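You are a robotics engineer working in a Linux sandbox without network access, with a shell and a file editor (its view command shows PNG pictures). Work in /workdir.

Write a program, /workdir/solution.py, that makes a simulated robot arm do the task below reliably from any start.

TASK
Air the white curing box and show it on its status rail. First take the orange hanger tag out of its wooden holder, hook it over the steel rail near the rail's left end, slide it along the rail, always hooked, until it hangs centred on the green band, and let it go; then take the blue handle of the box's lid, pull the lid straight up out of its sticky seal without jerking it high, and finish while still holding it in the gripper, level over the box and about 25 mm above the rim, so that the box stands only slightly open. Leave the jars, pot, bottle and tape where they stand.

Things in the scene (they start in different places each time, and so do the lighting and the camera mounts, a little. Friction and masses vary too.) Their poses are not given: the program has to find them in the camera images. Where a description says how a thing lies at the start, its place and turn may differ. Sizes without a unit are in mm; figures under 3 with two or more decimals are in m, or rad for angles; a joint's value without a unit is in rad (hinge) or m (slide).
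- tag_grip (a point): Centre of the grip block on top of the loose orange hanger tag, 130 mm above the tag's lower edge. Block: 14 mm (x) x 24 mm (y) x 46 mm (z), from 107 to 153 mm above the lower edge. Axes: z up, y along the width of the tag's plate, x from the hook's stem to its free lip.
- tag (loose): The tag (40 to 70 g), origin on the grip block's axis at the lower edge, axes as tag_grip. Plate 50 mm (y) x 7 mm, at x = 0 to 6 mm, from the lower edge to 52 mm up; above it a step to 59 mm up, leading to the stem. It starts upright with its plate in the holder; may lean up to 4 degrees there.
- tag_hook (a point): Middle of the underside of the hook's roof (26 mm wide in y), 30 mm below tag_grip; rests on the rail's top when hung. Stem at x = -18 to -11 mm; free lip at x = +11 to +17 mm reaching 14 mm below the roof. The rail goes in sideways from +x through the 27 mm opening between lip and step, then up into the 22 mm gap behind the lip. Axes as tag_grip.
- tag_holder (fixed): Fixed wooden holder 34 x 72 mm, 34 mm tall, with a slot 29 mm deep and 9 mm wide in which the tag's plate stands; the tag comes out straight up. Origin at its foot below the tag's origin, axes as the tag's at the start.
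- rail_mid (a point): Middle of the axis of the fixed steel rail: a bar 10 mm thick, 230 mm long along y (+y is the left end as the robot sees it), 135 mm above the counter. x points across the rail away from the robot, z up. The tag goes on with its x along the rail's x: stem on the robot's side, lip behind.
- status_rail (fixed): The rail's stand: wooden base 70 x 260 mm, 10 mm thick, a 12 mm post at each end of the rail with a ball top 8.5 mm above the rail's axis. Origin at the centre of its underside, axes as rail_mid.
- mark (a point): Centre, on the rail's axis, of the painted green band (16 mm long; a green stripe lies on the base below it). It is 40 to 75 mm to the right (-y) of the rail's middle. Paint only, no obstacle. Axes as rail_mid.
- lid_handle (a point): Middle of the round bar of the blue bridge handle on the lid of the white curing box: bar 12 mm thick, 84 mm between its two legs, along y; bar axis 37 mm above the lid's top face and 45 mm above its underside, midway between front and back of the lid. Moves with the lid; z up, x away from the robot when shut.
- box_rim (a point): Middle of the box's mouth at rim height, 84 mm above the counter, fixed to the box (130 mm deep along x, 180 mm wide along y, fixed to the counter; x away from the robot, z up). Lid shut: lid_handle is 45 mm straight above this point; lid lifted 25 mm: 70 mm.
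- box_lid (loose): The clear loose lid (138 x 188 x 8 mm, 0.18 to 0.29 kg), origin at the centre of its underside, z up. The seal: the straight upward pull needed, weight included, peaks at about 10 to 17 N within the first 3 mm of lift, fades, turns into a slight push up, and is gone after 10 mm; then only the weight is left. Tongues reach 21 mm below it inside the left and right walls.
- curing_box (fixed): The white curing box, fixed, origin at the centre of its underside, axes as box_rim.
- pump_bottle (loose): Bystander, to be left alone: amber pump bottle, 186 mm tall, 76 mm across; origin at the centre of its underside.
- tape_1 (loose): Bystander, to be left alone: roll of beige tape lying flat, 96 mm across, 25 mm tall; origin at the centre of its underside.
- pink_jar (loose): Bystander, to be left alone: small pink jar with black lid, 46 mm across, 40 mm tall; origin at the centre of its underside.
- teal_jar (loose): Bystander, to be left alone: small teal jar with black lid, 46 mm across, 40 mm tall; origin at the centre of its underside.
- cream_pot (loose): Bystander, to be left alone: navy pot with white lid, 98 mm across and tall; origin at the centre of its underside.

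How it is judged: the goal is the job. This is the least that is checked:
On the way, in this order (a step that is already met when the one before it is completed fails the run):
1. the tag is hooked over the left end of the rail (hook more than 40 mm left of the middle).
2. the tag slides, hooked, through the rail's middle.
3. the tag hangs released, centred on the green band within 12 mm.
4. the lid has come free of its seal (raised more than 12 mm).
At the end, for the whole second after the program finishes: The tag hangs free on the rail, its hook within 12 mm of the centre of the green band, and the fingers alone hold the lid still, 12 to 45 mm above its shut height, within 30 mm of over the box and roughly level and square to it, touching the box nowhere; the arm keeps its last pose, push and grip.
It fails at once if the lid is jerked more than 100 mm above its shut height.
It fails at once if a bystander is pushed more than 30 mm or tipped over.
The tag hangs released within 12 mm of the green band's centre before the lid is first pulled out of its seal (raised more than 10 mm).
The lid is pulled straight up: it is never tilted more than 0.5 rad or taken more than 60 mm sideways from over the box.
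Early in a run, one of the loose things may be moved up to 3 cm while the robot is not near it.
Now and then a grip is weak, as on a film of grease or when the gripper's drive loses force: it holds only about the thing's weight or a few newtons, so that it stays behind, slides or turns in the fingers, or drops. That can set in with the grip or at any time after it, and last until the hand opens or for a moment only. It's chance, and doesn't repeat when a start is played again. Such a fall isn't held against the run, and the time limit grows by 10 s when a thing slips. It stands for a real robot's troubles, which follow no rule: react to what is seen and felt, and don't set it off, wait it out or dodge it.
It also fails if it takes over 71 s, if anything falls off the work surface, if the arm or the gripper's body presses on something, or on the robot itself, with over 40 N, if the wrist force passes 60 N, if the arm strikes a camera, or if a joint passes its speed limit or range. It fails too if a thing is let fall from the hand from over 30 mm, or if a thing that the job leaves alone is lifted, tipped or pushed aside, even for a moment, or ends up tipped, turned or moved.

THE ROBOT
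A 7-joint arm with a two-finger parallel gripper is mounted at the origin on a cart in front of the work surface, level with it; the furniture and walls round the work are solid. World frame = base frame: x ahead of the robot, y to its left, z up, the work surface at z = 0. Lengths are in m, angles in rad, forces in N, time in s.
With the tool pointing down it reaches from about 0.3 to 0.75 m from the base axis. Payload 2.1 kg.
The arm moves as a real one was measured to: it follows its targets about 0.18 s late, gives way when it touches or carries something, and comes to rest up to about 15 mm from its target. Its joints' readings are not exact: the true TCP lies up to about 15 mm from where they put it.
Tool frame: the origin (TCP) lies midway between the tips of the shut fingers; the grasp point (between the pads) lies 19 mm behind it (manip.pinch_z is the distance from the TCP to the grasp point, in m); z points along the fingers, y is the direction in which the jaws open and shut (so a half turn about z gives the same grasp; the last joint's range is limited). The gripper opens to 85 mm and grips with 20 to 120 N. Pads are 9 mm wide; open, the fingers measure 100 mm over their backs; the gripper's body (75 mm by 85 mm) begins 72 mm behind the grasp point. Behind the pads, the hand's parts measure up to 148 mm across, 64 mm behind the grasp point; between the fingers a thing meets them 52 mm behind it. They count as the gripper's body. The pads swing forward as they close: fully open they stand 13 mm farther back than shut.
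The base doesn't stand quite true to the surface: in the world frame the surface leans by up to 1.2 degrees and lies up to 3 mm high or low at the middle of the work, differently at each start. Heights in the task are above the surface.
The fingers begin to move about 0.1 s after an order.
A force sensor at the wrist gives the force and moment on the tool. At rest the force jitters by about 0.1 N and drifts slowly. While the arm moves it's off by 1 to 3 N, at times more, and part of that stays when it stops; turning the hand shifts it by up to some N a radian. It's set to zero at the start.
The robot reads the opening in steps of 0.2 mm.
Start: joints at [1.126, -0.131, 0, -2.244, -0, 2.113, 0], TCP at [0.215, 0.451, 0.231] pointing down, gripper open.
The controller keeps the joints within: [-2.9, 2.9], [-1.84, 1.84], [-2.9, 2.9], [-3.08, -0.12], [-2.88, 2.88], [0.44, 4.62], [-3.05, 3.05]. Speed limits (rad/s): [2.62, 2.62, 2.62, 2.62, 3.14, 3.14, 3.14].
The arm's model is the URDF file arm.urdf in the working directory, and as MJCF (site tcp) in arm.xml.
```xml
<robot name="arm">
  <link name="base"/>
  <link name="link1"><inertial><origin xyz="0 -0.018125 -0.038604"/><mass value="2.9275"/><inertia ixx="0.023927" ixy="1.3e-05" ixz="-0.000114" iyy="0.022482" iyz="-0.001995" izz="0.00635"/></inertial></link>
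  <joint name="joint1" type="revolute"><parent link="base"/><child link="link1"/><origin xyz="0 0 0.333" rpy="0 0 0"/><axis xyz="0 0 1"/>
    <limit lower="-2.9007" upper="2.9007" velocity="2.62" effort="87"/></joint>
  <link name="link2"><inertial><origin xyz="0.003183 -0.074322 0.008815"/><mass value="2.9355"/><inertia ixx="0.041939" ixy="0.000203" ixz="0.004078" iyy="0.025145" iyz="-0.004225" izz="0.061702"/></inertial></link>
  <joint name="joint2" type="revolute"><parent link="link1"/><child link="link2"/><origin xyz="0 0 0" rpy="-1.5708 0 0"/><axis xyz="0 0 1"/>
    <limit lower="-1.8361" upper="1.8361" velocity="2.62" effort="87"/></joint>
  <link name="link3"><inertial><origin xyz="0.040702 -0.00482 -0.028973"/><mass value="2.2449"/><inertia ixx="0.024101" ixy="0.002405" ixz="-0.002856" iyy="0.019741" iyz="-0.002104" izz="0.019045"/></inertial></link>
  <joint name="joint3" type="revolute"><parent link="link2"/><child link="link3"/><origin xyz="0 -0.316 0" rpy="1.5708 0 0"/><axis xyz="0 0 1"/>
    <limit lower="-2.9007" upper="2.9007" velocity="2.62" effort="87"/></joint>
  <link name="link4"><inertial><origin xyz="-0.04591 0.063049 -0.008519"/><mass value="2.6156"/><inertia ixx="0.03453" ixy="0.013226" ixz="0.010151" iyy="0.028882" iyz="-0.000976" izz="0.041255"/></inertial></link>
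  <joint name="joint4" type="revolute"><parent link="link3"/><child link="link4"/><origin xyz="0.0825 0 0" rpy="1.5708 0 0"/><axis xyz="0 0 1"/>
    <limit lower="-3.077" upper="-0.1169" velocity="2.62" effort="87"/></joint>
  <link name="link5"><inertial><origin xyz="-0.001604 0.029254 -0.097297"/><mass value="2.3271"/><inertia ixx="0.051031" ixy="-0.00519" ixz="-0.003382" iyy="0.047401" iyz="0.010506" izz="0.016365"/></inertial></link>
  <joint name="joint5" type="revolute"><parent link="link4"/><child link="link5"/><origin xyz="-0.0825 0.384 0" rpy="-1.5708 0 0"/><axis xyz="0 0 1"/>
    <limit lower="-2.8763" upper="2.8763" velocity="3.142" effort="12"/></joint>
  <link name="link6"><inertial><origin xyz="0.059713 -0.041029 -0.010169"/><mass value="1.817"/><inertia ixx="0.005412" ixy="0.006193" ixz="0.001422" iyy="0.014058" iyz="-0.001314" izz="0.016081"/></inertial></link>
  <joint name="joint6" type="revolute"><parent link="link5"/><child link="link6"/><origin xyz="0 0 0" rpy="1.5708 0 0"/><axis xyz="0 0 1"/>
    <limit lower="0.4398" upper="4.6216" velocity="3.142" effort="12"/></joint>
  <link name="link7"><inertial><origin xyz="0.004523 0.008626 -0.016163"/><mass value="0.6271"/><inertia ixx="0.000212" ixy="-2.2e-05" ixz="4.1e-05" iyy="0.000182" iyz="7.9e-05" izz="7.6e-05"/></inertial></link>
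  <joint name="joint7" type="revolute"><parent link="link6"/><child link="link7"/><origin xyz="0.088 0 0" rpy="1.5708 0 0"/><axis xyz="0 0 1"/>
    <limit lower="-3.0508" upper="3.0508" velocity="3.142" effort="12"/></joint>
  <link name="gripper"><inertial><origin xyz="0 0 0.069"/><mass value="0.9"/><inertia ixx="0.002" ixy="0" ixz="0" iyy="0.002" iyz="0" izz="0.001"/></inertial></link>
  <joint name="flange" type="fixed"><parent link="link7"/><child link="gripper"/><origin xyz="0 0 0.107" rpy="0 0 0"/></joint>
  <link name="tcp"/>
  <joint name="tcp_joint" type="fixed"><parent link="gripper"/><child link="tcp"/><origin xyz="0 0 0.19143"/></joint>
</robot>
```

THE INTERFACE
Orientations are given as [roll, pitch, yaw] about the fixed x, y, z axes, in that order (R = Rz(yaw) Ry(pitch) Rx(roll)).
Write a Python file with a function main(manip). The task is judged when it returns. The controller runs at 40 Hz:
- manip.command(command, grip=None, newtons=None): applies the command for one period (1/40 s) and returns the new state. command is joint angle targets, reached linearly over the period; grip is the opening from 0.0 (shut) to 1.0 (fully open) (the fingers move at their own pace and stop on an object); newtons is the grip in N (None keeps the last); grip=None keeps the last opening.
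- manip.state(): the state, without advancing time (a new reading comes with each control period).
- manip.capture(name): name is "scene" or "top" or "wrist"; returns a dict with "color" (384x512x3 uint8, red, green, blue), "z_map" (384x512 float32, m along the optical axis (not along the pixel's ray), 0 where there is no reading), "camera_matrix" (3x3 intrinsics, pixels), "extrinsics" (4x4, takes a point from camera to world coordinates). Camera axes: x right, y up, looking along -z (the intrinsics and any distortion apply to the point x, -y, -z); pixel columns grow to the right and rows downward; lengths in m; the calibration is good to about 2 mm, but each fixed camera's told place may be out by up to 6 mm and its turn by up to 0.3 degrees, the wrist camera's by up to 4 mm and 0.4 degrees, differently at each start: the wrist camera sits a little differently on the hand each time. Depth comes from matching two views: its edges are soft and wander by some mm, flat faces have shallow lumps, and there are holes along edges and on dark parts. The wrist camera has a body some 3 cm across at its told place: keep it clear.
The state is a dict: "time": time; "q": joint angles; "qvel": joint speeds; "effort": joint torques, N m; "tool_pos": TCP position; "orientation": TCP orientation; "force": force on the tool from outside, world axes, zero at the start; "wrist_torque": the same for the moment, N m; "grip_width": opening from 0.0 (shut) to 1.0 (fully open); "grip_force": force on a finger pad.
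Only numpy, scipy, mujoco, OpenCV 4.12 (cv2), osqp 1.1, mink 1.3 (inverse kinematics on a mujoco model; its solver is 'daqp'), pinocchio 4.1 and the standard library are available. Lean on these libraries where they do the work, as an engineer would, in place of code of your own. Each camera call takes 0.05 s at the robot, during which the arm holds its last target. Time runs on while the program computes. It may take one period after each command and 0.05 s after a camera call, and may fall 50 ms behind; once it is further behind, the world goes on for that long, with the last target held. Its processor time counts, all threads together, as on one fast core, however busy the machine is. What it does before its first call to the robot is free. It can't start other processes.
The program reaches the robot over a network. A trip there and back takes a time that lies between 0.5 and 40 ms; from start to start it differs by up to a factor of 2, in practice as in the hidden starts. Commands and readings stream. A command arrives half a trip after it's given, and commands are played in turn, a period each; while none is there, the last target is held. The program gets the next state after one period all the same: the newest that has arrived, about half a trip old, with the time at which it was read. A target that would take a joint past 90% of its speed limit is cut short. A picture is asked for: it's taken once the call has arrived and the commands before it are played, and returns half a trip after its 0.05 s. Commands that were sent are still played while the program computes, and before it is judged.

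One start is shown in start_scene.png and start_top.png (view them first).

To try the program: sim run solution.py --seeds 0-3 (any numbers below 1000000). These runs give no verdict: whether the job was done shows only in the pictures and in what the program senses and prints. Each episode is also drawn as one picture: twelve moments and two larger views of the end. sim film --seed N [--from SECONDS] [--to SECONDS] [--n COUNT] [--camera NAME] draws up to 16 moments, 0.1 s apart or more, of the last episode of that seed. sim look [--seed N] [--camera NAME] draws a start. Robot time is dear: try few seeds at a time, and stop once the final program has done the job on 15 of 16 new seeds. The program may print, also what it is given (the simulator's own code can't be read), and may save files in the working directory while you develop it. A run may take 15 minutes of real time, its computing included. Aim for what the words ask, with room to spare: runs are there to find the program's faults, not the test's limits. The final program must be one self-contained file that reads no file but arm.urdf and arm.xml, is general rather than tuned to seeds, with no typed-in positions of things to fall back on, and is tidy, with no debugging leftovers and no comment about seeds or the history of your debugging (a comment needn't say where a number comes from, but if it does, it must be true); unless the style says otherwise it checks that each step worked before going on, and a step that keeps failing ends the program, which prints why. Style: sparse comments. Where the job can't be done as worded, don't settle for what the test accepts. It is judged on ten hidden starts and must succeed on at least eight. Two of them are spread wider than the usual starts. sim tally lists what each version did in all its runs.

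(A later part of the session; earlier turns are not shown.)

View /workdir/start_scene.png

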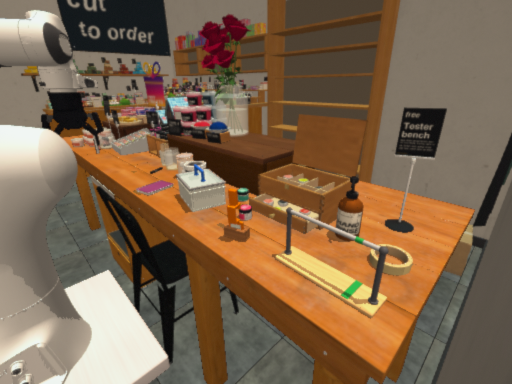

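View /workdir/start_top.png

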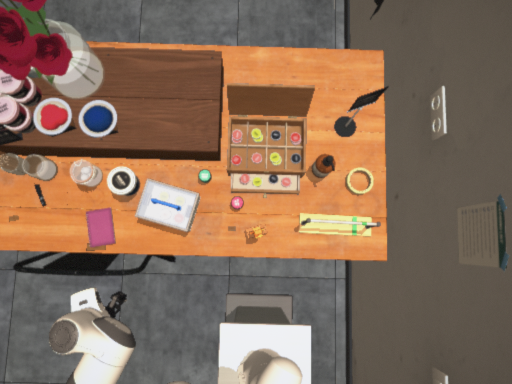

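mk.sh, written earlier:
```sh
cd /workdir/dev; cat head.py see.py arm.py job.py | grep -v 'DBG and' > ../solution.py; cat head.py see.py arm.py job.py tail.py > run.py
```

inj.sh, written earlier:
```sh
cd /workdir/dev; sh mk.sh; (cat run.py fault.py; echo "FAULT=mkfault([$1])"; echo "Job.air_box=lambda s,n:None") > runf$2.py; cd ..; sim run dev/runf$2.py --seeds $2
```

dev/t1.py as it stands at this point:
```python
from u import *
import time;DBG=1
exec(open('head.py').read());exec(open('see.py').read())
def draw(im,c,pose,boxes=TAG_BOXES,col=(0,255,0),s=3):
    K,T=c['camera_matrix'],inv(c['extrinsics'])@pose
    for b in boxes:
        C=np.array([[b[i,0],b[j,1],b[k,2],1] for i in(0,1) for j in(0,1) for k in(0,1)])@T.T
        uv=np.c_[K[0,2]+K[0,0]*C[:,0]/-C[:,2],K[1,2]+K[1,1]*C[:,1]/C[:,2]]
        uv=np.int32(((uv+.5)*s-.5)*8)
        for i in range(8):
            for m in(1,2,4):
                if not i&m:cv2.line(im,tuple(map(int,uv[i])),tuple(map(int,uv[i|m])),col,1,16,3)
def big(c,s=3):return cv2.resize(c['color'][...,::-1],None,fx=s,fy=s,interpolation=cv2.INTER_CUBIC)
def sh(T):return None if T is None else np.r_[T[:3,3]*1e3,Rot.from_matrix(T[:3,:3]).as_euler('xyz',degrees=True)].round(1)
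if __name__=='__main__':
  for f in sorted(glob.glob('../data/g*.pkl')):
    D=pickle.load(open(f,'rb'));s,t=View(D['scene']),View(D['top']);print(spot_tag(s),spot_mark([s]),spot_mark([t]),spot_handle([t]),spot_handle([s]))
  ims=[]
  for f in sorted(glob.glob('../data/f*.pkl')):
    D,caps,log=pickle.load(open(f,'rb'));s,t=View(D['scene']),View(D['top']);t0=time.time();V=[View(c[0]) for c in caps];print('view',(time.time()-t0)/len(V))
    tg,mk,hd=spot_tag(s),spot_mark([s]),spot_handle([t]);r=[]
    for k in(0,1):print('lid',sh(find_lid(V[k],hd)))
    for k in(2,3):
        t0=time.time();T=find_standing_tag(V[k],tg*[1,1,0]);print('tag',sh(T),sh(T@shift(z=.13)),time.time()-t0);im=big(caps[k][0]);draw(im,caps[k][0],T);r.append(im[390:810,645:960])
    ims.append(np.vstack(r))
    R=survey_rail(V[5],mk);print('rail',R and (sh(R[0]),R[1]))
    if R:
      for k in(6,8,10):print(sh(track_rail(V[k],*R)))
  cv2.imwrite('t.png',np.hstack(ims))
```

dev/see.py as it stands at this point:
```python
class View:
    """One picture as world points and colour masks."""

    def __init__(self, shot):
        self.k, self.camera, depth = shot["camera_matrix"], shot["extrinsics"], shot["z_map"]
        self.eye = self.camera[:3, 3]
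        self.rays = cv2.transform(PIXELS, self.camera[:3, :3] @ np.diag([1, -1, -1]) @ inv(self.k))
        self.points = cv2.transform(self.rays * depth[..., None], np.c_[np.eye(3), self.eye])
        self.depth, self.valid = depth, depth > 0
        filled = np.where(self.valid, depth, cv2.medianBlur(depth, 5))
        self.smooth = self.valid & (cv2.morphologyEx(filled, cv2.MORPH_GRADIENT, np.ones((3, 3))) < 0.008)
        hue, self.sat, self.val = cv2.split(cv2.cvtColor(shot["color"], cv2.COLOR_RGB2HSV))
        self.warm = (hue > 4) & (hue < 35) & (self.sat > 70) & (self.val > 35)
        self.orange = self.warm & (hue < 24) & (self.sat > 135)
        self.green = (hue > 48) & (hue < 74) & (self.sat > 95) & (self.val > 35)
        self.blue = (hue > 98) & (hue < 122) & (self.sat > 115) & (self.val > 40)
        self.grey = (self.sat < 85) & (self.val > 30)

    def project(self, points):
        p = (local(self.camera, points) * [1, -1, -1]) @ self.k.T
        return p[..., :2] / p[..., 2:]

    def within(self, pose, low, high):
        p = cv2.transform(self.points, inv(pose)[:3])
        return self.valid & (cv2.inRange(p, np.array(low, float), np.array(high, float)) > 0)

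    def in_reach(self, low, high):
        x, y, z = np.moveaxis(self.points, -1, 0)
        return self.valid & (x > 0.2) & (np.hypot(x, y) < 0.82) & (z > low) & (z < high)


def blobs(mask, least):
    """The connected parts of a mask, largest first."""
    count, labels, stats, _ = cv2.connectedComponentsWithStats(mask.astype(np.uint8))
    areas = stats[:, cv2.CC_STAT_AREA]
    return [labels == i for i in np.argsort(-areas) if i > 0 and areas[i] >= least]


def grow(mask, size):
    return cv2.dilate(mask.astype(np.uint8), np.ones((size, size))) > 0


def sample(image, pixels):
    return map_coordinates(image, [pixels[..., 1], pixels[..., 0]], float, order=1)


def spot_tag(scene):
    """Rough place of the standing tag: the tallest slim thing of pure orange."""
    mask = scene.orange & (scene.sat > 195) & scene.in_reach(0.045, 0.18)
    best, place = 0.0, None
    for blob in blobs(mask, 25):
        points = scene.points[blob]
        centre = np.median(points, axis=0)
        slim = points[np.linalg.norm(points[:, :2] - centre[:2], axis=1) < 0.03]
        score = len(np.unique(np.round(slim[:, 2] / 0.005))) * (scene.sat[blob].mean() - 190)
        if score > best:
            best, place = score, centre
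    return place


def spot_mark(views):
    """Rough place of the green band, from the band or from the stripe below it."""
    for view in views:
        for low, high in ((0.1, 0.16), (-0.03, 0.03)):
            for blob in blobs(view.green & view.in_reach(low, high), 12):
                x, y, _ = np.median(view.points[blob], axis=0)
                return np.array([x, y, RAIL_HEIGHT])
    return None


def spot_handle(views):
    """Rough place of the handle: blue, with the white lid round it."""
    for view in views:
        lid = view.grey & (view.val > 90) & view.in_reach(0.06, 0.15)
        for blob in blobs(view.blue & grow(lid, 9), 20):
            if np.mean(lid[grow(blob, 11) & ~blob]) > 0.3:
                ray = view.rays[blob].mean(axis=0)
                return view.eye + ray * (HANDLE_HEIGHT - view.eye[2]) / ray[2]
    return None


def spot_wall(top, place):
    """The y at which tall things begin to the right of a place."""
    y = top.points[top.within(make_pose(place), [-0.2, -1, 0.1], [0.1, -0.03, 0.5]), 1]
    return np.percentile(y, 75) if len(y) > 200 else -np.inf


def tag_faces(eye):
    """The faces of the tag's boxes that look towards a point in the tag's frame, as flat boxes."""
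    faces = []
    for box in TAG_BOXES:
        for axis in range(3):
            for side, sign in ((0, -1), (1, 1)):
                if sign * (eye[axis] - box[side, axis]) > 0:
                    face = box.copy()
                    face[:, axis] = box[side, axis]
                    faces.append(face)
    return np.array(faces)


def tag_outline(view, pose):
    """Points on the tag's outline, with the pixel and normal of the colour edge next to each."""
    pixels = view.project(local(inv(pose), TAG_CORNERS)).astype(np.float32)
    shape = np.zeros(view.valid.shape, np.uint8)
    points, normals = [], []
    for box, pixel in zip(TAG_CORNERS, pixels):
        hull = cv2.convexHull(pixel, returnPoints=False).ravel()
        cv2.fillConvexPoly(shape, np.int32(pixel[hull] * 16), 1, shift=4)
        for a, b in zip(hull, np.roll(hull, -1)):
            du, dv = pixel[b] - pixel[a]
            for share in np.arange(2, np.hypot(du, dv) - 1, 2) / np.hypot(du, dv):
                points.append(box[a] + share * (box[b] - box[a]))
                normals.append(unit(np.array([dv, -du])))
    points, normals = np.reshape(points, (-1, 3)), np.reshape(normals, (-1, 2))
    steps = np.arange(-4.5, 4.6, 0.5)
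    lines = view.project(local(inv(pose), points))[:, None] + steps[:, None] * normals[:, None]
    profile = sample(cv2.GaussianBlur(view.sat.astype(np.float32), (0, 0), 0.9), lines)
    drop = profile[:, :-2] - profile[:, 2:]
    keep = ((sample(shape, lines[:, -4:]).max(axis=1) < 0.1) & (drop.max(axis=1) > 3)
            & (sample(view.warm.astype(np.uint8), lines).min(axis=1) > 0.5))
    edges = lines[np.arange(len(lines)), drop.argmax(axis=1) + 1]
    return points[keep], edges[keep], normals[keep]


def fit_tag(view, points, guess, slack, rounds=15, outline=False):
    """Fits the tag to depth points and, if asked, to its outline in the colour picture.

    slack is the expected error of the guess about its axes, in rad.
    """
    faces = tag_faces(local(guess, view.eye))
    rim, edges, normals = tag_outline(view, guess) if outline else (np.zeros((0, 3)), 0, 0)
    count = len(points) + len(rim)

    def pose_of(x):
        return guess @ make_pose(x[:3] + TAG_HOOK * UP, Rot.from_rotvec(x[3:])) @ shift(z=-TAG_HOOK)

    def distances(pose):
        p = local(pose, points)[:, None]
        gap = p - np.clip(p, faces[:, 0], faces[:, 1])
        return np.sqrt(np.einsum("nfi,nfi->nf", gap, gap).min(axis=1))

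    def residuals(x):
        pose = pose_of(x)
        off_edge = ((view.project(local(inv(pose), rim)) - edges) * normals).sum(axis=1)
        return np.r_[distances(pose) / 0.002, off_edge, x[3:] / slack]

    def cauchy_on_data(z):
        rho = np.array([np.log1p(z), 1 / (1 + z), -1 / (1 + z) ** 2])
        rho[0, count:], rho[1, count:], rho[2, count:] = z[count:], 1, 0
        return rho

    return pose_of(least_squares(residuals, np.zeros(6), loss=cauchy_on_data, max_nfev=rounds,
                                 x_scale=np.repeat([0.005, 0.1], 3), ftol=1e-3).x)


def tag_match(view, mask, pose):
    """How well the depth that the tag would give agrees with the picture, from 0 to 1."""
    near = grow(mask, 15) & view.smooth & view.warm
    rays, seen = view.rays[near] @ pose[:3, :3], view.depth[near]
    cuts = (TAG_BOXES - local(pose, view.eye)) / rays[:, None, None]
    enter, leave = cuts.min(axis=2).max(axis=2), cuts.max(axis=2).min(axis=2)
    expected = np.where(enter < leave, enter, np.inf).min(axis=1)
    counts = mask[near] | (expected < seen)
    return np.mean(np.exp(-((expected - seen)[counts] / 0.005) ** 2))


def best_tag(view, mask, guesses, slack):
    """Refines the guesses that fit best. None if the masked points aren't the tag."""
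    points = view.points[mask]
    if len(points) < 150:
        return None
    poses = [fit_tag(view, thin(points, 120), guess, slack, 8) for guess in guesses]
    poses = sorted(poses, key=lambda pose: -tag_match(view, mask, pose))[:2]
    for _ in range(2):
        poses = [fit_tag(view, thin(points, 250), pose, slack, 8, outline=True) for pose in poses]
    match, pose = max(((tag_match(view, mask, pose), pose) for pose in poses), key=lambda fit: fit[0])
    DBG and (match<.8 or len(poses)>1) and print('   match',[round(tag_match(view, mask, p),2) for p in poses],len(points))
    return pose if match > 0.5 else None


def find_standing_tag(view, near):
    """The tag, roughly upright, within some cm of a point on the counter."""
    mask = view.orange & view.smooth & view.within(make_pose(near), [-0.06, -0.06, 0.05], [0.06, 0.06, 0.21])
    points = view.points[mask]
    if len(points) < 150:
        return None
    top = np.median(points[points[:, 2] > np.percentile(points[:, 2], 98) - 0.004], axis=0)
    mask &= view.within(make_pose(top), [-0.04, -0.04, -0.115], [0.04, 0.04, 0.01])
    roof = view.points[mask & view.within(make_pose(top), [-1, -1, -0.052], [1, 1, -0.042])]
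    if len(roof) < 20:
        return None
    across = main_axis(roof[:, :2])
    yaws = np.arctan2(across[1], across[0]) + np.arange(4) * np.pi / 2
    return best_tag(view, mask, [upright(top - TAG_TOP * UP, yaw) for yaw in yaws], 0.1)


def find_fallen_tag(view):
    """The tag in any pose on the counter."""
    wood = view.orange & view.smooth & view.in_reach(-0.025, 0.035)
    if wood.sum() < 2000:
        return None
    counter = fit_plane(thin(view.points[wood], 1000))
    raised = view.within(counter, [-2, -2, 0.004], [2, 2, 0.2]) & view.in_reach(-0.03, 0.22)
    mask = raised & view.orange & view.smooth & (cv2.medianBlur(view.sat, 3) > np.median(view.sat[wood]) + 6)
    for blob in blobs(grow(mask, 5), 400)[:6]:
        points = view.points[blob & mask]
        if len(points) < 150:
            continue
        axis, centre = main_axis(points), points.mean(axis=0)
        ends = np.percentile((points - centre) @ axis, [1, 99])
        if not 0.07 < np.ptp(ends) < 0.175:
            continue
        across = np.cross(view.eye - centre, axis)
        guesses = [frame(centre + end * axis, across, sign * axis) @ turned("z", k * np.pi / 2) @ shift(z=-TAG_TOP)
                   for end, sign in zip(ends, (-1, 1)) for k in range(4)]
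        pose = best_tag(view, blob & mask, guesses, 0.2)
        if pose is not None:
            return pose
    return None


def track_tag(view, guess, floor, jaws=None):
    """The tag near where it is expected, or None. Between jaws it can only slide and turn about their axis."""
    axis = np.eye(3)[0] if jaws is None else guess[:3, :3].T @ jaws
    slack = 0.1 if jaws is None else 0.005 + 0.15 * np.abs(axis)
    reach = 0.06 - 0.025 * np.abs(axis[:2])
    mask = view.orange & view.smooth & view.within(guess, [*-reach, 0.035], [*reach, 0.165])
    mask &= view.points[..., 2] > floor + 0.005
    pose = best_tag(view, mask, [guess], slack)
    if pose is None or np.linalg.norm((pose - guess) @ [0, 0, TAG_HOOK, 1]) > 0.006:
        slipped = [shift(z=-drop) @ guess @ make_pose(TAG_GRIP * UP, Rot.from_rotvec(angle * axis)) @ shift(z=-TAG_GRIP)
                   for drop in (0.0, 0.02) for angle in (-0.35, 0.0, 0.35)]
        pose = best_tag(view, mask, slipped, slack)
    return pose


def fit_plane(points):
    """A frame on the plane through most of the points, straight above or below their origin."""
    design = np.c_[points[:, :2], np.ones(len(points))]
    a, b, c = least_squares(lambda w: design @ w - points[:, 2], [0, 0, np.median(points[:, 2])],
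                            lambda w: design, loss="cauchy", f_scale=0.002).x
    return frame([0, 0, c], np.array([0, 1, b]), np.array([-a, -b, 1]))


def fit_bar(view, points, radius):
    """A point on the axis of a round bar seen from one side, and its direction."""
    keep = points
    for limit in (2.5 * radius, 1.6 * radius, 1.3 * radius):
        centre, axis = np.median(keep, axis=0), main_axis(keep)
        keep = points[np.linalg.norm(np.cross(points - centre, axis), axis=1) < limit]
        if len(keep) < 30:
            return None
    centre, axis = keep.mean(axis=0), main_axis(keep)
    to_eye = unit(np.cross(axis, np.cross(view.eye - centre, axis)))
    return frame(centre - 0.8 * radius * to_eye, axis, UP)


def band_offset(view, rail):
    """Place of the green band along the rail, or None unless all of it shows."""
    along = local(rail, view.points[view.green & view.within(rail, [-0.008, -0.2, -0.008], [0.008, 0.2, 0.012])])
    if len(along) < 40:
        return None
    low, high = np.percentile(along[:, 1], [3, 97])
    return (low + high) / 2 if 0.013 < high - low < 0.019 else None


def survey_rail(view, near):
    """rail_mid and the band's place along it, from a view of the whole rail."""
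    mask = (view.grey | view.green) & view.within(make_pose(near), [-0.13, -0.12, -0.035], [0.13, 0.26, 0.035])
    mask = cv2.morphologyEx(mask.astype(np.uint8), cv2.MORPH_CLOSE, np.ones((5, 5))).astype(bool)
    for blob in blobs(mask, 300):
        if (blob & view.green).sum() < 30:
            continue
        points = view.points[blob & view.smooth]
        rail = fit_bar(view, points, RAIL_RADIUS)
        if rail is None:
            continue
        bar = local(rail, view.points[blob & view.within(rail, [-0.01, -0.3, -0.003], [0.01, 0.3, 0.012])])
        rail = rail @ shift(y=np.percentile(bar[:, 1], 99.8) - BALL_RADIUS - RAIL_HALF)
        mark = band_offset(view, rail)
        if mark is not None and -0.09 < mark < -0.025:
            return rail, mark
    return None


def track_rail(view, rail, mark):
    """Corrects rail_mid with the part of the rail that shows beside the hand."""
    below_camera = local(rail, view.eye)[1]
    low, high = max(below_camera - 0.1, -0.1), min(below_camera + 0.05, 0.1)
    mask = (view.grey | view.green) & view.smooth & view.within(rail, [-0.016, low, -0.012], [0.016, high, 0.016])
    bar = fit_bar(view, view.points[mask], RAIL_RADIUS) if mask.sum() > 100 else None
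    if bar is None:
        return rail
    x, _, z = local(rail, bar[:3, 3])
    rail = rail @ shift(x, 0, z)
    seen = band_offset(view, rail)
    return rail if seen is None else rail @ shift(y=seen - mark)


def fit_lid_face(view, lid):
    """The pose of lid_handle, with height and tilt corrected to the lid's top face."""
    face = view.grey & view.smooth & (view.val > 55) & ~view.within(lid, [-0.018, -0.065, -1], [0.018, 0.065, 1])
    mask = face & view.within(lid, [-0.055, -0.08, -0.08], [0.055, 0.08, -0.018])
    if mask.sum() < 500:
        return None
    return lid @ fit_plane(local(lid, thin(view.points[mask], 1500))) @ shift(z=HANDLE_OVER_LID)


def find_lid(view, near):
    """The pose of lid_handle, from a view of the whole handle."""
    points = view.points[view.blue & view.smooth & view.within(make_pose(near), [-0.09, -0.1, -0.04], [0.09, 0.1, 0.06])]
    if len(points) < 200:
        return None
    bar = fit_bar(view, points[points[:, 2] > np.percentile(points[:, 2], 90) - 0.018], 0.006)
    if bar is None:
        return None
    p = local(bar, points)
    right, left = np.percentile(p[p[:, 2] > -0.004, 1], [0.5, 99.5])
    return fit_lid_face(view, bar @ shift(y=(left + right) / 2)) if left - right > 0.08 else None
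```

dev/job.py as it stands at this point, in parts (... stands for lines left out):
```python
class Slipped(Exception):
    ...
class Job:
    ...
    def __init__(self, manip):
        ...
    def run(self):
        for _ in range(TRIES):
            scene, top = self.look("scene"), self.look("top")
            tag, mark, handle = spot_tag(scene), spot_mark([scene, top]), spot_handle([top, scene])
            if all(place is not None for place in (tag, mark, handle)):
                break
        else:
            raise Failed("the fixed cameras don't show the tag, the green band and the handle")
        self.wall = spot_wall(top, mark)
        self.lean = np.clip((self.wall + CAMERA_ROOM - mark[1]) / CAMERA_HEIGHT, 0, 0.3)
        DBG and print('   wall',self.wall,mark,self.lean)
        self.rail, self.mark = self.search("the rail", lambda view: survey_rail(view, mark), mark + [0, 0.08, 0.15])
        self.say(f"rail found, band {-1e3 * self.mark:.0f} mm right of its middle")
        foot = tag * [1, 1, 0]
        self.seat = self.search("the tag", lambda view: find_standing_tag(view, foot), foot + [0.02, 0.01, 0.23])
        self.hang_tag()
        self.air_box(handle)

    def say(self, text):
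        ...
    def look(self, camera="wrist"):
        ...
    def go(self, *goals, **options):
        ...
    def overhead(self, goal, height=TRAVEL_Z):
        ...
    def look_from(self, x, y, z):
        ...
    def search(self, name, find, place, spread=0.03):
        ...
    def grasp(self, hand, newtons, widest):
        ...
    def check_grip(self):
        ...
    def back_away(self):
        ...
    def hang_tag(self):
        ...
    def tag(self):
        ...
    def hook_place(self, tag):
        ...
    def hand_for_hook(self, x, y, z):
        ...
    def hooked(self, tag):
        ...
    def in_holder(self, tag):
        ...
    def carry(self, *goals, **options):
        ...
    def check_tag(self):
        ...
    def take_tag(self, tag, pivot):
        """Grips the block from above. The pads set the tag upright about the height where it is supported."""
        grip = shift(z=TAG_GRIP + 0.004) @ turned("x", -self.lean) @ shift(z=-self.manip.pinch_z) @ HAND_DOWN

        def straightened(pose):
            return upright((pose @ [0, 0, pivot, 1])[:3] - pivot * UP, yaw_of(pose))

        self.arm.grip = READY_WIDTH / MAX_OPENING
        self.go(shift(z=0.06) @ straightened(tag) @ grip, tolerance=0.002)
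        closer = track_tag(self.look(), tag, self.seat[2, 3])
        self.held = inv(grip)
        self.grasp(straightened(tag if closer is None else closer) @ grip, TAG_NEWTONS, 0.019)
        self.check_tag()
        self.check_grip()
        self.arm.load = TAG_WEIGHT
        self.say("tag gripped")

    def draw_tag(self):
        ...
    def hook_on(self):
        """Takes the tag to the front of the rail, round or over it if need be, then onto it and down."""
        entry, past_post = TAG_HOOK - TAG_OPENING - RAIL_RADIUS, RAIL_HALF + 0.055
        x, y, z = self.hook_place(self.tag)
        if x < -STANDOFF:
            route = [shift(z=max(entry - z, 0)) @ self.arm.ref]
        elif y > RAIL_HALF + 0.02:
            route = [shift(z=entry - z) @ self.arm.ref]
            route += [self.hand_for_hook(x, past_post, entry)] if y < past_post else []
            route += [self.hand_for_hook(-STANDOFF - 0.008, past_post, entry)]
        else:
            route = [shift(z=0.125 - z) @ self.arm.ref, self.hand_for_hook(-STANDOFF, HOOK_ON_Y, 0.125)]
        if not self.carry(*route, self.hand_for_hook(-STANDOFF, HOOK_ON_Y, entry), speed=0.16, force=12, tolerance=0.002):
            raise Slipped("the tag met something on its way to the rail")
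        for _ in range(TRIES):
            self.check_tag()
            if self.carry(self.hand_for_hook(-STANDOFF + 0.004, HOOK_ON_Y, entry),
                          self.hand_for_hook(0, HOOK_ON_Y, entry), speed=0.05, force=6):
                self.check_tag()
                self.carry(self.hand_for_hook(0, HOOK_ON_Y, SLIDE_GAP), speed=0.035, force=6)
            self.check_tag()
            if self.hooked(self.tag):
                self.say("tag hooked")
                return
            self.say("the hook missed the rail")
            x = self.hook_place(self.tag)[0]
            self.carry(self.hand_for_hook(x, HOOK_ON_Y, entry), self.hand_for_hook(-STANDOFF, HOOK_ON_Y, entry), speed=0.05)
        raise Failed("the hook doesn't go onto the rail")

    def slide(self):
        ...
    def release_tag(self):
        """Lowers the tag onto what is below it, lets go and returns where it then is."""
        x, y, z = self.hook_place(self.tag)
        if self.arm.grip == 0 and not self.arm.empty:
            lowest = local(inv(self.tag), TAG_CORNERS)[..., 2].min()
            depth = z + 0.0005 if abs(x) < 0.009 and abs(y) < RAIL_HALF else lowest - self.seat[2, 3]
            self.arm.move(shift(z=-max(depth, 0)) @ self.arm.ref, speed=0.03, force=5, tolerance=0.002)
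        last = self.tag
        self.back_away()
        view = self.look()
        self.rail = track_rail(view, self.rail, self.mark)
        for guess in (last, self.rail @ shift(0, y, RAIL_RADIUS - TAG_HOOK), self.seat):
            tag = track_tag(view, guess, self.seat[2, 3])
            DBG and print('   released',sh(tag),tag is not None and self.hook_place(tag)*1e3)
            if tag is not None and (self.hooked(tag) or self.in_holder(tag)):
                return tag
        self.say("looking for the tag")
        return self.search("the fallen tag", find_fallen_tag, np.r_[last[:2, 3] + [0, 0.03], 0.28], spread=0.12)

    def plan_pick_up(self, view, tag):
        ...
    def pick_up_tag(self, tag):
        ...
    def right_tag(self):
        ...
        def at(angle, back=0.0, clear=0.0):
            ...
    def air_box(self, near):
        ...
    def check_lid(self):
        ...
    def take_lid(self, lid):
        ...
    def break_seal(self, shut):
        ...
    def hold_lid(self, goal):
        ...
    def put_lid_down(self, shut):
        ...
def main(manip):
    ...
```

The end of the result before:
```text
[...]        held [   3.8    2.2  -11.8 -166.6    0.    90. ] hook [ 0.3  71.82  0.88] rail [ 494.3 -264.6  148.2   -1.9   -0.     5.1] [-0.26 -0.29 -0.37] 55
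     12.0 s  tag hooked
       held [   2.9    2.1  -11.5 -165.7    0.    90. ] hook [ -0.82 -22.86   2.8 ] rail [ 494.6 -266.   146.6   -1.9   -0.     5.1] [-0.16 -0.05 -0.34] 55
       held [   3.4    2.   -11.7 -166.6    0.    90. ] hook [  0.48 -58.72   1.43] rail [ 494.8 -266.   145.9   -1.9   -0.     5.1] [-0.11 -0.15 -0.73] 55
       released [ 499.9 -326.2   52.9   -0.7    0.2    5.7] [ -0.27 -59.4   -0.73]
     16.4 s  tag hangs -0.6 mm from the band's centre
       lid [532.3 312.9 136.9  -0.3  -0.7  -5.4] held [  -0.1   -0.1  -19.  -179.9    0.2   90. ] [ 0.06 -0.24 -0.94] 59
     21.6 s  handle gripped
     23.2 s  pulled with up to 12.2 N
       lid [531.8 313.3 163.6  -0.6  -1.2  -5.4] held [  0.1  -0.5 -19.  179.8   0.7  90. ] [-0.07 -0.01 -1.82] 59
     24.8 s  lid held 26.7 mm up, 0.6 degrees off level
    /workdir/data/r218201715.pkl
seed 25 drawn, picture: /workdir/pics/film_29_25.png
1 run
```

```bash
cd /workdir/dev; cat > t2.py <<'E'
import sys
exec(open('t1.py').read().split("if __name__")[0])
caps,log=pickle.load(open('../data/r218201715.pkl','rb'));print([ (c[1]['extrinsics'][:3,3]-c[5][:3,3]).round(3) for c in caps[2:8]])
caps,log=pickle.load(open('../data/r218209196.pkl','rb'))
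tg=spot_tag(View(caps[0][1]));print(tg);r=[]
for k in(3,4,5,7):
    c=caps[k][1];v=View(c);T=find_standing_tag(v,tg*[1,1,0]);print(sh(T));im=big(c,2)
    if T is not None:draw(im,c,T,s=2)
    r.append(np.vstack([im[200:680,380:820],cv2.resize(hm(cloud(c)),None,fx=2,fy=2)[200:680,380:820]]))
cv2.imwrite('t.png',np.hstack(r))
E
python3 t2.py
```

View /workdir/dev/t.png

```text
[array([ 0.02 , -0.082,  0.172]), array([ 0.02 , -0.081,  0.172]), array([ 0.007, -0.044,  0.186]), array([ 0.006, -0.044,  0.186]), array([ 0.006, -0.043,  0.186]), array([ 0.023, -0.03 ,  0.187])]
[0.5013 0.1461 0.0996]
   match [np.float64(0.7), np.float64(0.68)] 940
[ 520.7  132.8   10.7    1.8    0.4 -137.4]
   match [np.float64(0.83), np.float64(0.92)] 1275
[517.9 143.4  10.6   0.2  -4.1  -2.1]
   match [np.float64(0.91), np.float64(0.77)] 3710
[518.3 144.8  11.8  -0.6  -2.1   4.4]
   match [np.float64(0.91), np.float64(0.76)] 1626
[519.  145.8  10.6  -0.1  -3.3   1.5]
```

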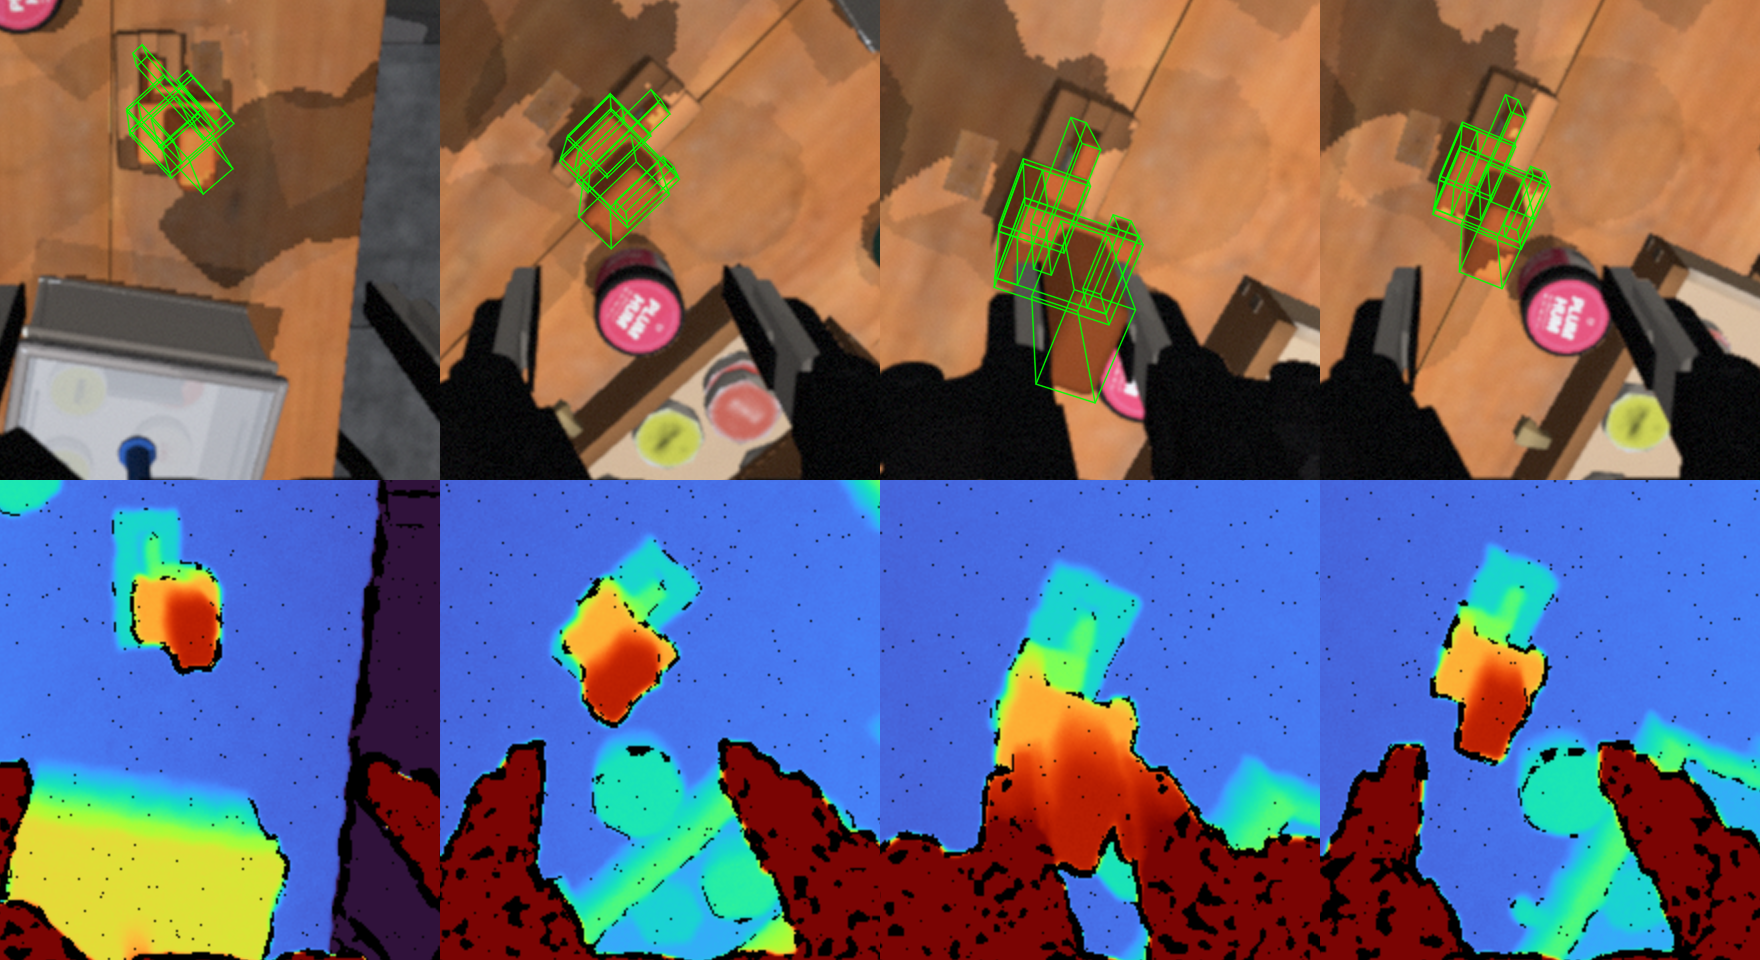

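```bash
cd /workdir/dev; python3 - <<'E'
def rep(s,a,b):
    assert s.count(a)==1,(s.count(a),a);return s.replace(a,b)
s=open('see.py').read()
a=s.index("    roof = view.points");b=s.index("def find_fallen_tag")
s=s[:a]+'''    guesses = [upright(top - TAG_TOP * UP, k * np.pi / 4) for k in range(4)]
    pose = best_tag(view, mask, guesses, 0.1, least=0.0)
    if pose is None:
        return None
    return best_tag(view, mask, [pose, upright((pose @ [0, 0, TAG_GRIP, 1])[:3] - TAG_GRIP * UP, yaw_of(pose) + np.pi)], 0.1)


'''+s[b:]
s=s[:a]+'''    return best_tag(view, mask, [upright(top - TAG_TOP * UP, k * np.pi / 4) for k in range(8)], 0.1)


'''+s[s.index("def find_fallen_tag"):]
s=rep(s,"def best_tag(view, mask, guesses, slack):","def best_tag(view, mask, guesses, slack, least=0.78):")
s=rep(s,"match > 0.5","match > least")
s=rep(s,"[:2]\n    for _","[:3]\n    for _")
s=rep(s,"pose = best_tag(view, mask, slipped, slack)","pose = best_tag(view, mask, slipped, slack, 0.78 if jaws is None else 0.65)")
s=rep(s,"(match<.8 or len(poses)>1) and print('   match',[round(tag_match(view, mask, p),2) for p in poses]","(match<.85 or len(poses)>1) and print('   match',[(round(float(tag_match(view, mask, p)),2),int(np.degrees(yaw_of(p)))) for p in poses]")
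open('see.py','w').write(s)
E
cat > t3.py <<'E'
exec(open('t1.py').read().split("if __name__")[0])
for f in sorted(glob.glob('../data/r*.pkl')):
    caps,log=pickle.load(open(f,'rb'));tg=spot_tag(View(caps[0][1]));print(f[-13:],tg)
    for k in(3,4):t0=time.time();T=find_standing_tag(View(caps[k][1]),tg*[1,1,0])
print(time.time()-t0)
E
OMP_NUM_THREADS=1 python3 t3.py
```

```text
216720058.pkl [ 0.5368 -0.0733  0.1084]
   match [(0.92, 8), (0.81, -173), (0.83, 24)] 1041
   match [(0.9, 9), (0.77, -170), (0.69, -143)] 1937
216722816.pkl [0.4506 0.0481 0.1055]
   match [(0.9, 0), (0.81, 178), (0.71, -143)] 1058
   match [(0.88, 0), (0.76, -173), (0.91, -1)] 1966
216874165.pkl [ 0.4444 -0.0879  0.1112]
   match [(0.88, 4), (0.79, -176), (0.68, -141)] 1061
   match [(0.88, 4), (0.77, -177), (0.66, -136)] 1878
216887623.pkl [0.4458 0.1374 0.1029]
   match [(0.94, 32), (0.82, -144), (0.89, 22)] 821
   match [(0.89, 33), (0.82, -137), (0.89, 31)] 1850
216946386.pkl [ 0.5054 -0.0873  0.111 ]
   match [(0.88, -18), (0.88, -18), (0.72, 175)] 952
   match [(0.89, -16), (0.79, 164), (0.89, -18)] 1804
216960345.pkl [0.4627 0.0785 0.104 ]
   match [(0.93, 5), (0.8, -160), (0.76, -142)] 999
   match [(0.89, 5), (0.76, -165), (0.67, 31)] 1910
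217269351.pkl [ 0.4758 -0.0518  0.1042]
   match [(0.91, -28), (0.91, -27), (0.79, 157)] 948
   match [(0.87, -28), (0.87, -26), (0.77, 163)] 1777
217271685.pkl [ 0.4196 -0.0203  0.1052]
   match [(0.9, -17), (0.75, 175), (0.89, -18)] 986
   match [(0.92, -18), (0.92, -18), (0.82, 161)] 1812
217310904.pkl [ 0.5081 -0.0505  0.1116]
   match [(0.89, 9), (0.79, -170), (0.86, 19)] 1037
   match [(0.55, -164), (0.54, 102), (0.43, 129)] 1627
217317326.pkl [ 0.5099 -0.0285  0.1095]
   match [(0.93, 15), (0.83, 29), (0.79, -167)] 1011
   match [(0.89, 15), (0.89, 19), (0.75, -145)] 1855
217383528.pkl [ 0.4335 -0.053   0.1047]
   match [(0.94, 7), (0.84, -173), (0.78, -141)] 961
   match [(0.88, 6), (0.79, -167), (0.81, 18)] 1878
217398404.pkl [ 0.5095 -0.0159  0.0976]
   match [(0.88, -8), (0.8, -178), (0.89, -8)] 987
   match [(0.89, -6), (0.79, 172), (0.91, -8)] 1923
217415075.pkl [ 0.4213 -0.0622  0.1047]
   match [(0.89, 28), (0.91, 19), (0.77, -135)] 1004
   match [(0.89, 19), (0.93, 20), (0.77, -162)] 1971
217416075.pkl [ 0.4252 -0.0134  0.1048]
   match [(0.86, -19), (0.86, -18), (0.75, 170)] 1029
   match [(0.9, -18), (0.79, 164), (0.9, -20)] 1820
217879787.pkl [ 0.4523 -0.0726  0.1283]
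   match [(0.86, -40), (0.82, 141), (0.85, -40)] 1148
   match [(0.9, -39), (0.79, 139), (0.66, 178)] 1947
218163936.pkl [0.441  0.0653 0.1062]
   match [(0.92, 26), (0.81, -153), (0.93, 19)] 1101
   match [(0.91, 21), (0.91, 21), (0.78, -154)] 1913
218201715.pkl [ 0.4565 -0.0648  0.1067]
   match [(0.87, -17), (0.76, 176), (0.87, -18)] 1144
   match [(0.91, -18), (0.8, 166), (0.9, -20)] 1381
218209196.pkl [0.5013 0.1461 0.0996]
   match [(0.93, 1), (0.83, -177), (0.68, -135)] 940
   match [(0.91, 1), (0.76, -179), (0.72, 148)] 1275
218236488.pkl [0.4749 0.1067 0.1001]
   match [(0.93, 42), (0.79, -139), (0.8, 23)] 779
   match [(0.89, 42), (0.77, -138), (0.66, -99)] 1910
0.8572695255279541
```

```bash
cd /workdir/dev; python3 - <<'E'
def rep(s,a,b):
    assert s.count(a)==1,(s.count(a),a);return s.replace(a,b)
s=open('see.py').read()
s=rep(s,"[0.06, 0.06, 0.21]","[0.06, 0.06, 0.19]")
s=rep(s,"within some cm of a point on the counter","with its lower edge within some cm of a point")
s=rep(s,"def track_tag(view, guess, floor, jaws=None):","def track_tag(view, guess, floor, jaws=None, either_way=False):")
s=rep(s,"    pose = best_tag(view, mask, [guess], slack)\n","""    flipped = upright((guess @ [0, 0, TAG_GRIP, 1])[:3] - TAG_GRIP * UP, yaw_of(guess) + np.pi)
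    pose = best_tag(view, mask, [guess, flipped] if either_way else [guess], slack)
""")
s=rep(s,'''        pose = best_tag(view, mask, slipped, slack, 0.78 if jaws is None else 0.65)
''','''        pose = best_tag(view, mask, slipped + ([] if pose is None else [pose]), slack, 0.78 if jaws is None else 0.65)
''')
open('see.py','w').write(s)
s=open('job.py').read()
s=rep(s,'''        self.go(shift(z=0.06) @ straightened(tag) @ grip, tolerance=0.002)
        closer = track_tag(self.look(), tag, self.seat[2, 3])
        self.held = inv(grip)
        self.grasp(straightened(tag if closer is None else closer) @ grip, TAG_NEWTONS, 0.019)
''','''        for _ in range(TRIES):
            self.go(shift(z=0.06) @ straightened(tag) @ grip, tolerance=0.002)
            closer = track_tag(self.look(), tag, self.seat[2, 3], either_way=self.in_holder(tag))
            before, tag = tag, tag if closer is None else closer
            if np.linalg.norm(turn_between(before, tag)) < 0.25:
                break
        self.held = inv(grip)
        self.grasp(straightened(tag) @ grip, TAG_NEWTONS, 0.019)
''')
s=rep(s,"        for guess in (last, self.rail @ shift(0, y, RAIL_RADIUS - TAG_HOOK), self.seat):","        hung = self.rail @ shift(0, y, RAIL_RADIUS - TAG_HOOK)\n        for guess in (last, hung, self.seat):")
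s=rep(s,'''        self.say("looking for the tag")
        return self.search("the fallen tag", find_fallen_tag, np.r_''','''
        def find(view):
            tag = find_standing_tag(view, hung[:3, 3])
            return find_fallen_tag(view) if tag is None else tag

        self.say("looking for the tag")
        return self.search("the tag again", find, np.r_''')
open('job.py','w').write(s)
E
sh mk.sh; (cat run.py; cat <<'E'
S={}
def FAULT(s,g,n):
    t=s.job.arm.state['time']
    if s.job.arm.load==LID_WEIGHT and 't' not in S:S['t']=t
    if 't' in S and 1.0<t-S['t']<1.3:return .2,n
    return g,n
E
) > runl.py
(sh inj.sh 5.3 26 > a.txt &  sleep 2; sh inj.sh 2.4 27 > b.txt & sleep 2;  sh inj.sh 1.3 28 > c.txt & sleep 2; cd ..; sim run dev/runl.py --seeds 29 > dev/d.txt; wait); cat a.txt b.txt c.txt d.txt
```

```text
seed 26: ran (22.99 s, 0.11 s of it while the program computed)
  peaks (forces smoothed over 0.04 s; joint_speed as a share of its limit): {'wrist_N': 2.46, 'joint_speed': 0.62}
  printed:
       wall -0.4915548 [ 0.44 -0.27  0.14] 0.0
      3.1 s  rail found, band 38 mm right of its middle
       match [(0.91, -2), (0.8, 177), (0.92, -4)] 946
       match [(0.84, -2), (0.74, 176)] 1916
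       held [  -0.1    0.4  -13.8 -179.5    0.    90. ] hook [ 98.16 217.31 -34.31] rail [ 439.4 -249.   144.    -1.1    0.    -1. ] [-0.37  0.3  -0.67] 50
      7.5 s  tag gripped
       held [   0.1    0.4  -13.7 -179.9    0.    90. ] hook [ 98.14 216.99 -16.88] rail [ 439.4 -249.   144.    -1.1    0.    -1. ] [ 0.2   0.24 -0.8 ] 50
       held [  1.3   0.4 -14.1 179.5   0.   90. ] hook [-35.65  72.56  22.82] rail [ 438.8 -247.4  144.4   -1.1    0.    -1. ] [ 0.47  0.07 -0.82] 50
       held [   0.     0.4  -13.9 -179.5    0.    90. ] hook [-0.22 69.82 22.48] rail [ 439.2 -246.9  143.7   -1.1    0.    -1. ] [-0.03  0.22 -0.74] 50
       INJECT 12.7583 5.3 [ 0.28 72.66  0.03]
       held [   0.5    0.6  -12.8 -179.2    0.    90. ] hook [ 0.82 72.55 -0.68] rail [ 439.  -246.3  143.6   -1.1    0.    -1. ] [ 0.05  0.22 -0.01] 0
     13.0 s  tag hooked
     13.1 s  the grip is weak
       released [ 439.4 -176.4   46.6   -0.5    1.2   -0.3] [ 0.96 71.7  -1.11]
       held [  2.1   0.  -13.3 179.8   0.   90. ] hook [ 2.13 72.12 -0.77] rail [ 438.9 -246.5  143.7   -1.1    0.    -1. ] [-0.17  0.01 -0.08] 51
     17.2 s  tag gripped
       held [   1.6    0.   -13.  -179.8    0.    90. ] hook [-0.19 -2.45  1.03] rail [ 439.5 -247.1  143.2   -1.1    0.    -1. ] [-0.2   0.6  -0.68] 51
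       held [   2.     0.2  -13.  -179.7    0.    90. ] hook [ -0.16 -38.71   1.16] rail [ 439.7 -247.1  142.7   -1.1    0.    -1. ] [-0.05  0.   -0.64] 51
       released [ 441.3 -287.1   47.7   -0.4   -1.5   -0.3] [ -0.75 -39.42  -0.97]
     21.6 s  tag hangs -1.6 mm from the band's centre
    /workdir/data/r218524873.pkl
seed 26 drawn, picture: /workdir/pics/film_30_26.png
1 run
seed 27: ran (27.0 s, 0.87 s of it while the program computed)
  peaks (forces smoothed over 0.04 s; joint_speed as a share of its limit): {'wrist_N': 3.26, 'joint_speed': 0.62}
  printed:
    Traceback (most recent call last):
      File "/workdir/dev/runf27.py", line 874, in pick_up_tag
        hand, opening = self.plan_pick_up(view, tag)
                        ~~~~~~~~~~~~~~~~~^^^^^^^^^^^
      File "/workdir/dev/runf27.py", line 866, in plan_pick_up
        raise Failed("the tag has fallen where the hand can't reach it")
    program.Failed: the tag has fallen where the hand can't reach it
       wall -0.5025028 [ 0.46 -0.31  0.14] 0.0
      3.1 s  rail found, band 43 mm right of its middle
       match [(0.84, -40), (0.79, 138), (0.77, 145)] 1045
       match [(0.86, -39), (0.74, 138)] 1808
       held [  -3.4   -2.5  -13.9 -177.5    0.    90. ] hook [ 35.12 220.09 -32.47] rail [ 463.3 -280.   137.5   -0.4    0.    -3. ] [ 0.25 -1.14 -0.51] 50
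      7.9 s  the grip is weak
       released [513.6 -60.8   8.5   2.3  -1.9 -38.6] [ 34.37 220.28 -33.61]
       match [(0.86, -38), (0.76, 141)] 1722
       held [  -3.2   -2.6  -13.7 -177.6    0.    90. ] hook [ 36.39 220.49 -33.29] rail [ 462.6 -279.9  138.5   -0.4    0.    -3. ] [ 0.25 -1.11 -0.26] 50
     11.9 s  tag gripped
       held [  -3.1   -2.7  -13.7 -177.9    0.    90. ] hook [ 36.16 220.24 -16.07] rail [ 462.6 -279.9  138.5   -0.4    0.    -3. ] [-0.59 -1.23 -0.85] 50
       INJECT 14.2833 2.4 [-38.77  95.46  23.03]
       match [(0.0, -3)] 1423
       match [(0.3, -2), (0.11, -3), (0.13, -3)] 1423
       match [(0.13, -2)] 1250
       match [(0.1, -3), (0.11, -3), (0.11, -2)] 1250
     14.6 s  the tag doesn't show between the fingers
       released None False
       released None False
       released None False
     18.4 s  looking for the tag
       match [(0.61, 119), (0.49, 122), (0.7, -56)] 1803
       match [(0.51, -171), (0.51, -176), (0.48, -90)] 618
       match [(0.64, 110), (0.5, 115), (0.42, 35)] 523
       match [(0.91, -56), (0.64, 124), (0.59, 118)] 1658
       fallen [ 388.5 -205.5    4.4    5.4   75.2  -50.8] False
       self.pick_up_tag(tag)
        ~~~~~~~~~~~~~~~~^^^^^
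      File "/workdir/dev/runf27.py", line 874, in pick_up_tag
        hand, opening = self.plan_pick_up(view, tag)
                        ~~~~~~~~~~~~~~~~~^^^^^^^^^^^
      File "/workdir/dev/runf27.py", line 866, in plan_pick_up
        raise Failed("the tag has fallen where the hand can't reach it")
    program.Failed: the tag has fallen where the hand can't reach it
    
    /workdir/data/r218542357.pkl
seed 27 drawn, picture: /workdir/pics/film_31_27.png
1 run
seed 28: ran (14.7 s, 0.23 s of it while the program computed)
  peaks (forces smoothed over 0.04 s; joint_speed as a share of its limit): {'wrist_N': 2.88, 'joint_speed': 0.61}
  printed:
    Traceback (most recent call last):
      File "/workdir/dev/runf28.py", line 874, in pick_up_tag
        hand, opening = self.plan_pick_up(view, tag)
                        ~~~~~~~~~~~~~~~~~^^^^^^^^^^^
      File "/workdir/dev/runf28.py", line 866, in plan_pick_up
        raise Failed("the tag has fallen where the hand can't reach it")
    program.Failed: the tag has fallen where the hand can't reach it
       wall -0.48969552 [ 0.46 -0.28  0.14] 0.0
      3.1 s  rail found, band 59 mm right of its middle
       match [(0.94, 26), (0.77, -156), (0.94, 24)] 933
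       match [(0.91, 25), (0.78, -146)] 1839
       held [  3.4   1.3 -13.8 179.1   0.   90. ] hook [-85.31 208.38 -34.27] rail [ 476.5 -244.7  143.2   -1.1    0.   -10.8] [0.47 0.98 0.02] 49
      7.4 s  tag gripped
       held [  3.4   1.3 -13.8 179.    0.   90. ] hook [-85.44 208.03 -16.85] rail [ 476.5 -244.7  143.2   -1.1    0.   -10.8] [ 0.04  0.96 -0.53] 49
       INJECT 8.7333 1.3 [-83.86 202.67  23.02]
      9.6 s  the tag has left the fingers
       released None False
       released None False
       released None False
     10.9 s  looking for the tag
       match [(0.86, 95), (0.22, -62), (0.22, -21)] 377
       fallen [ 420.  -110.5   28.9   89.8   -2.6   26.8] False
       self.pick_up_tag(tag)
        ~~~~~~~~~~~~~~~~^^^^^
      File "/workdir/dev/runf28.py", line 874, in pick_up_tag
        hand, opening = self.plan_pick_up(view, tag)
                        ~~~~~~~~~~~~~~~~~^^^^^^^^^^^
      File "/workdir/dev/runf28.py", line 866, in plan_pick_up
        raise Failed("the tag has fallen where the hand can't reach it")
    program.Failed: the tag has fallen where the hand can't reach it
    
    /workdir/data/r218465627.pkl
seed 28 drawn, picture: /workdir/pics/film_32_28.png
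1 run
seed 29: ran (33.85 s, 0.12 s of it while the program computed)
  peaks (forces smoothed over 0.04 s; joint_speed as a share of its limit): {'wrist_N': 14.91, 'joint_speed': 0.62}
  printed:
       wall -0.48504856 [ 0.47 -0.32  0.14] 0.0
      3.1 s  rail found, band 38 mm right of its middle
       match [(0.9, 10), (0.79, -171), (0.74, -151)] 1161
       match [(0.9, 11), (0.77, -170)] 1926
       held [  2.9  -0.3 -14.1 179.2   0.   90. ] hook [ 96.14 223.45 -32.4 ] rail [ 464.1 -288.   152.3   -2.3    0.     5.8] [-3.23  2.05 -0.14] 51
      7.5 s  tag gripped
       held [  3.   -0.4 -13.9 179.    0.   90. ] hook [ 96.2  222.78 -15.12] rail [ 464.1 -288.   152.3   -2.3    0.     5.8] [-3.45  2.24 -0.71] 51
       held [  3.9  -0.4 -14.2 178.3   0.   90. ] hook [-35.98  71.2   21.89] rail [ 463.9 -286.   153.    -2.3    0.     5.8] [-2.89  2.28 -0.46] 51
       held [  3.   -0.6 -14.1 178.7   0.   90. ] hook [-0.04 70.48 22.21] rail [ 464.1 -285.9  152.7   -2.3    0.     5.8] [-2.56  1.91 -0.21] 51
       held [  3.4  -0.4 -14.  178.7   0.   90. ] hook [ 0.39 72.4   0.29] rail [ 464.1 -285.2  152.6   -2.3    0.     5.8] [-2.52  2.06 -0.18] 51
     12.4 s  tag hooked
       held [  3.6  -0.4 -14.1 178.5   0.   90. ] hook [ 0.25 -2.75  2.52] rail [ 464.  -285.7  151.5   -2.3    0.     5.8] [-2.83  1.7  -0.04] 51
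       held [  4.   -0.2 -14.  178.5   0.   90. ] hook [  1.32 -37.93   1.3 ] rail [ 463.8 -285.8  151.    -2.3    0.     5.8] [-2.64  2.18 -0.03] 51
       released [ 468.3 -328.5   56.8   -1.6   -0.5    6.6] [ -0.68 -40.44  -1.01]
     16.4 s  tag hangs -2.2 mm from the band's centre
       lid [560.8 277.8 134.3  -0.9  -1.6  -8.5] held [  -0.    0.  -20. -180.   -0.   90.] [-1.1   1.27 -0.28] 59
     21.9 s  handle gripped
     23.7 s  pulled with up to 14.6 N
       lid [561.  277.9 136.2  -2.2  -1.6  -8.5] held [  0.8   0.    4.4 178.8  -0.1  90. ] [-1.12  1.11  0.06] 0
     25.0 s  the grip is weak
       lid [559.6 277.5 134.2  -1.   -1.6  -8.8] held [  -0.     0.   -20.6 -180.    -0.    90. ] [-1.27  1.09  0.02] 59
     29.4 s  handle gripped
     31.2 s  pulled with up to 14.9 N
       lid [560.1 277.7 160.1  -1.2  -1.8  -8.6] held [  0.1  -0.1 -20.6 179.8   0.1  90. ] [-1.13  1.11 -2.21] 60
     32.5 s  lid held 25.9 mm up, 0.4 degrees off level
    /workdir/data/r218576566.pkl
seed 29 drawn, picture: /workdir/pics/film_33_29.png
1 run
```

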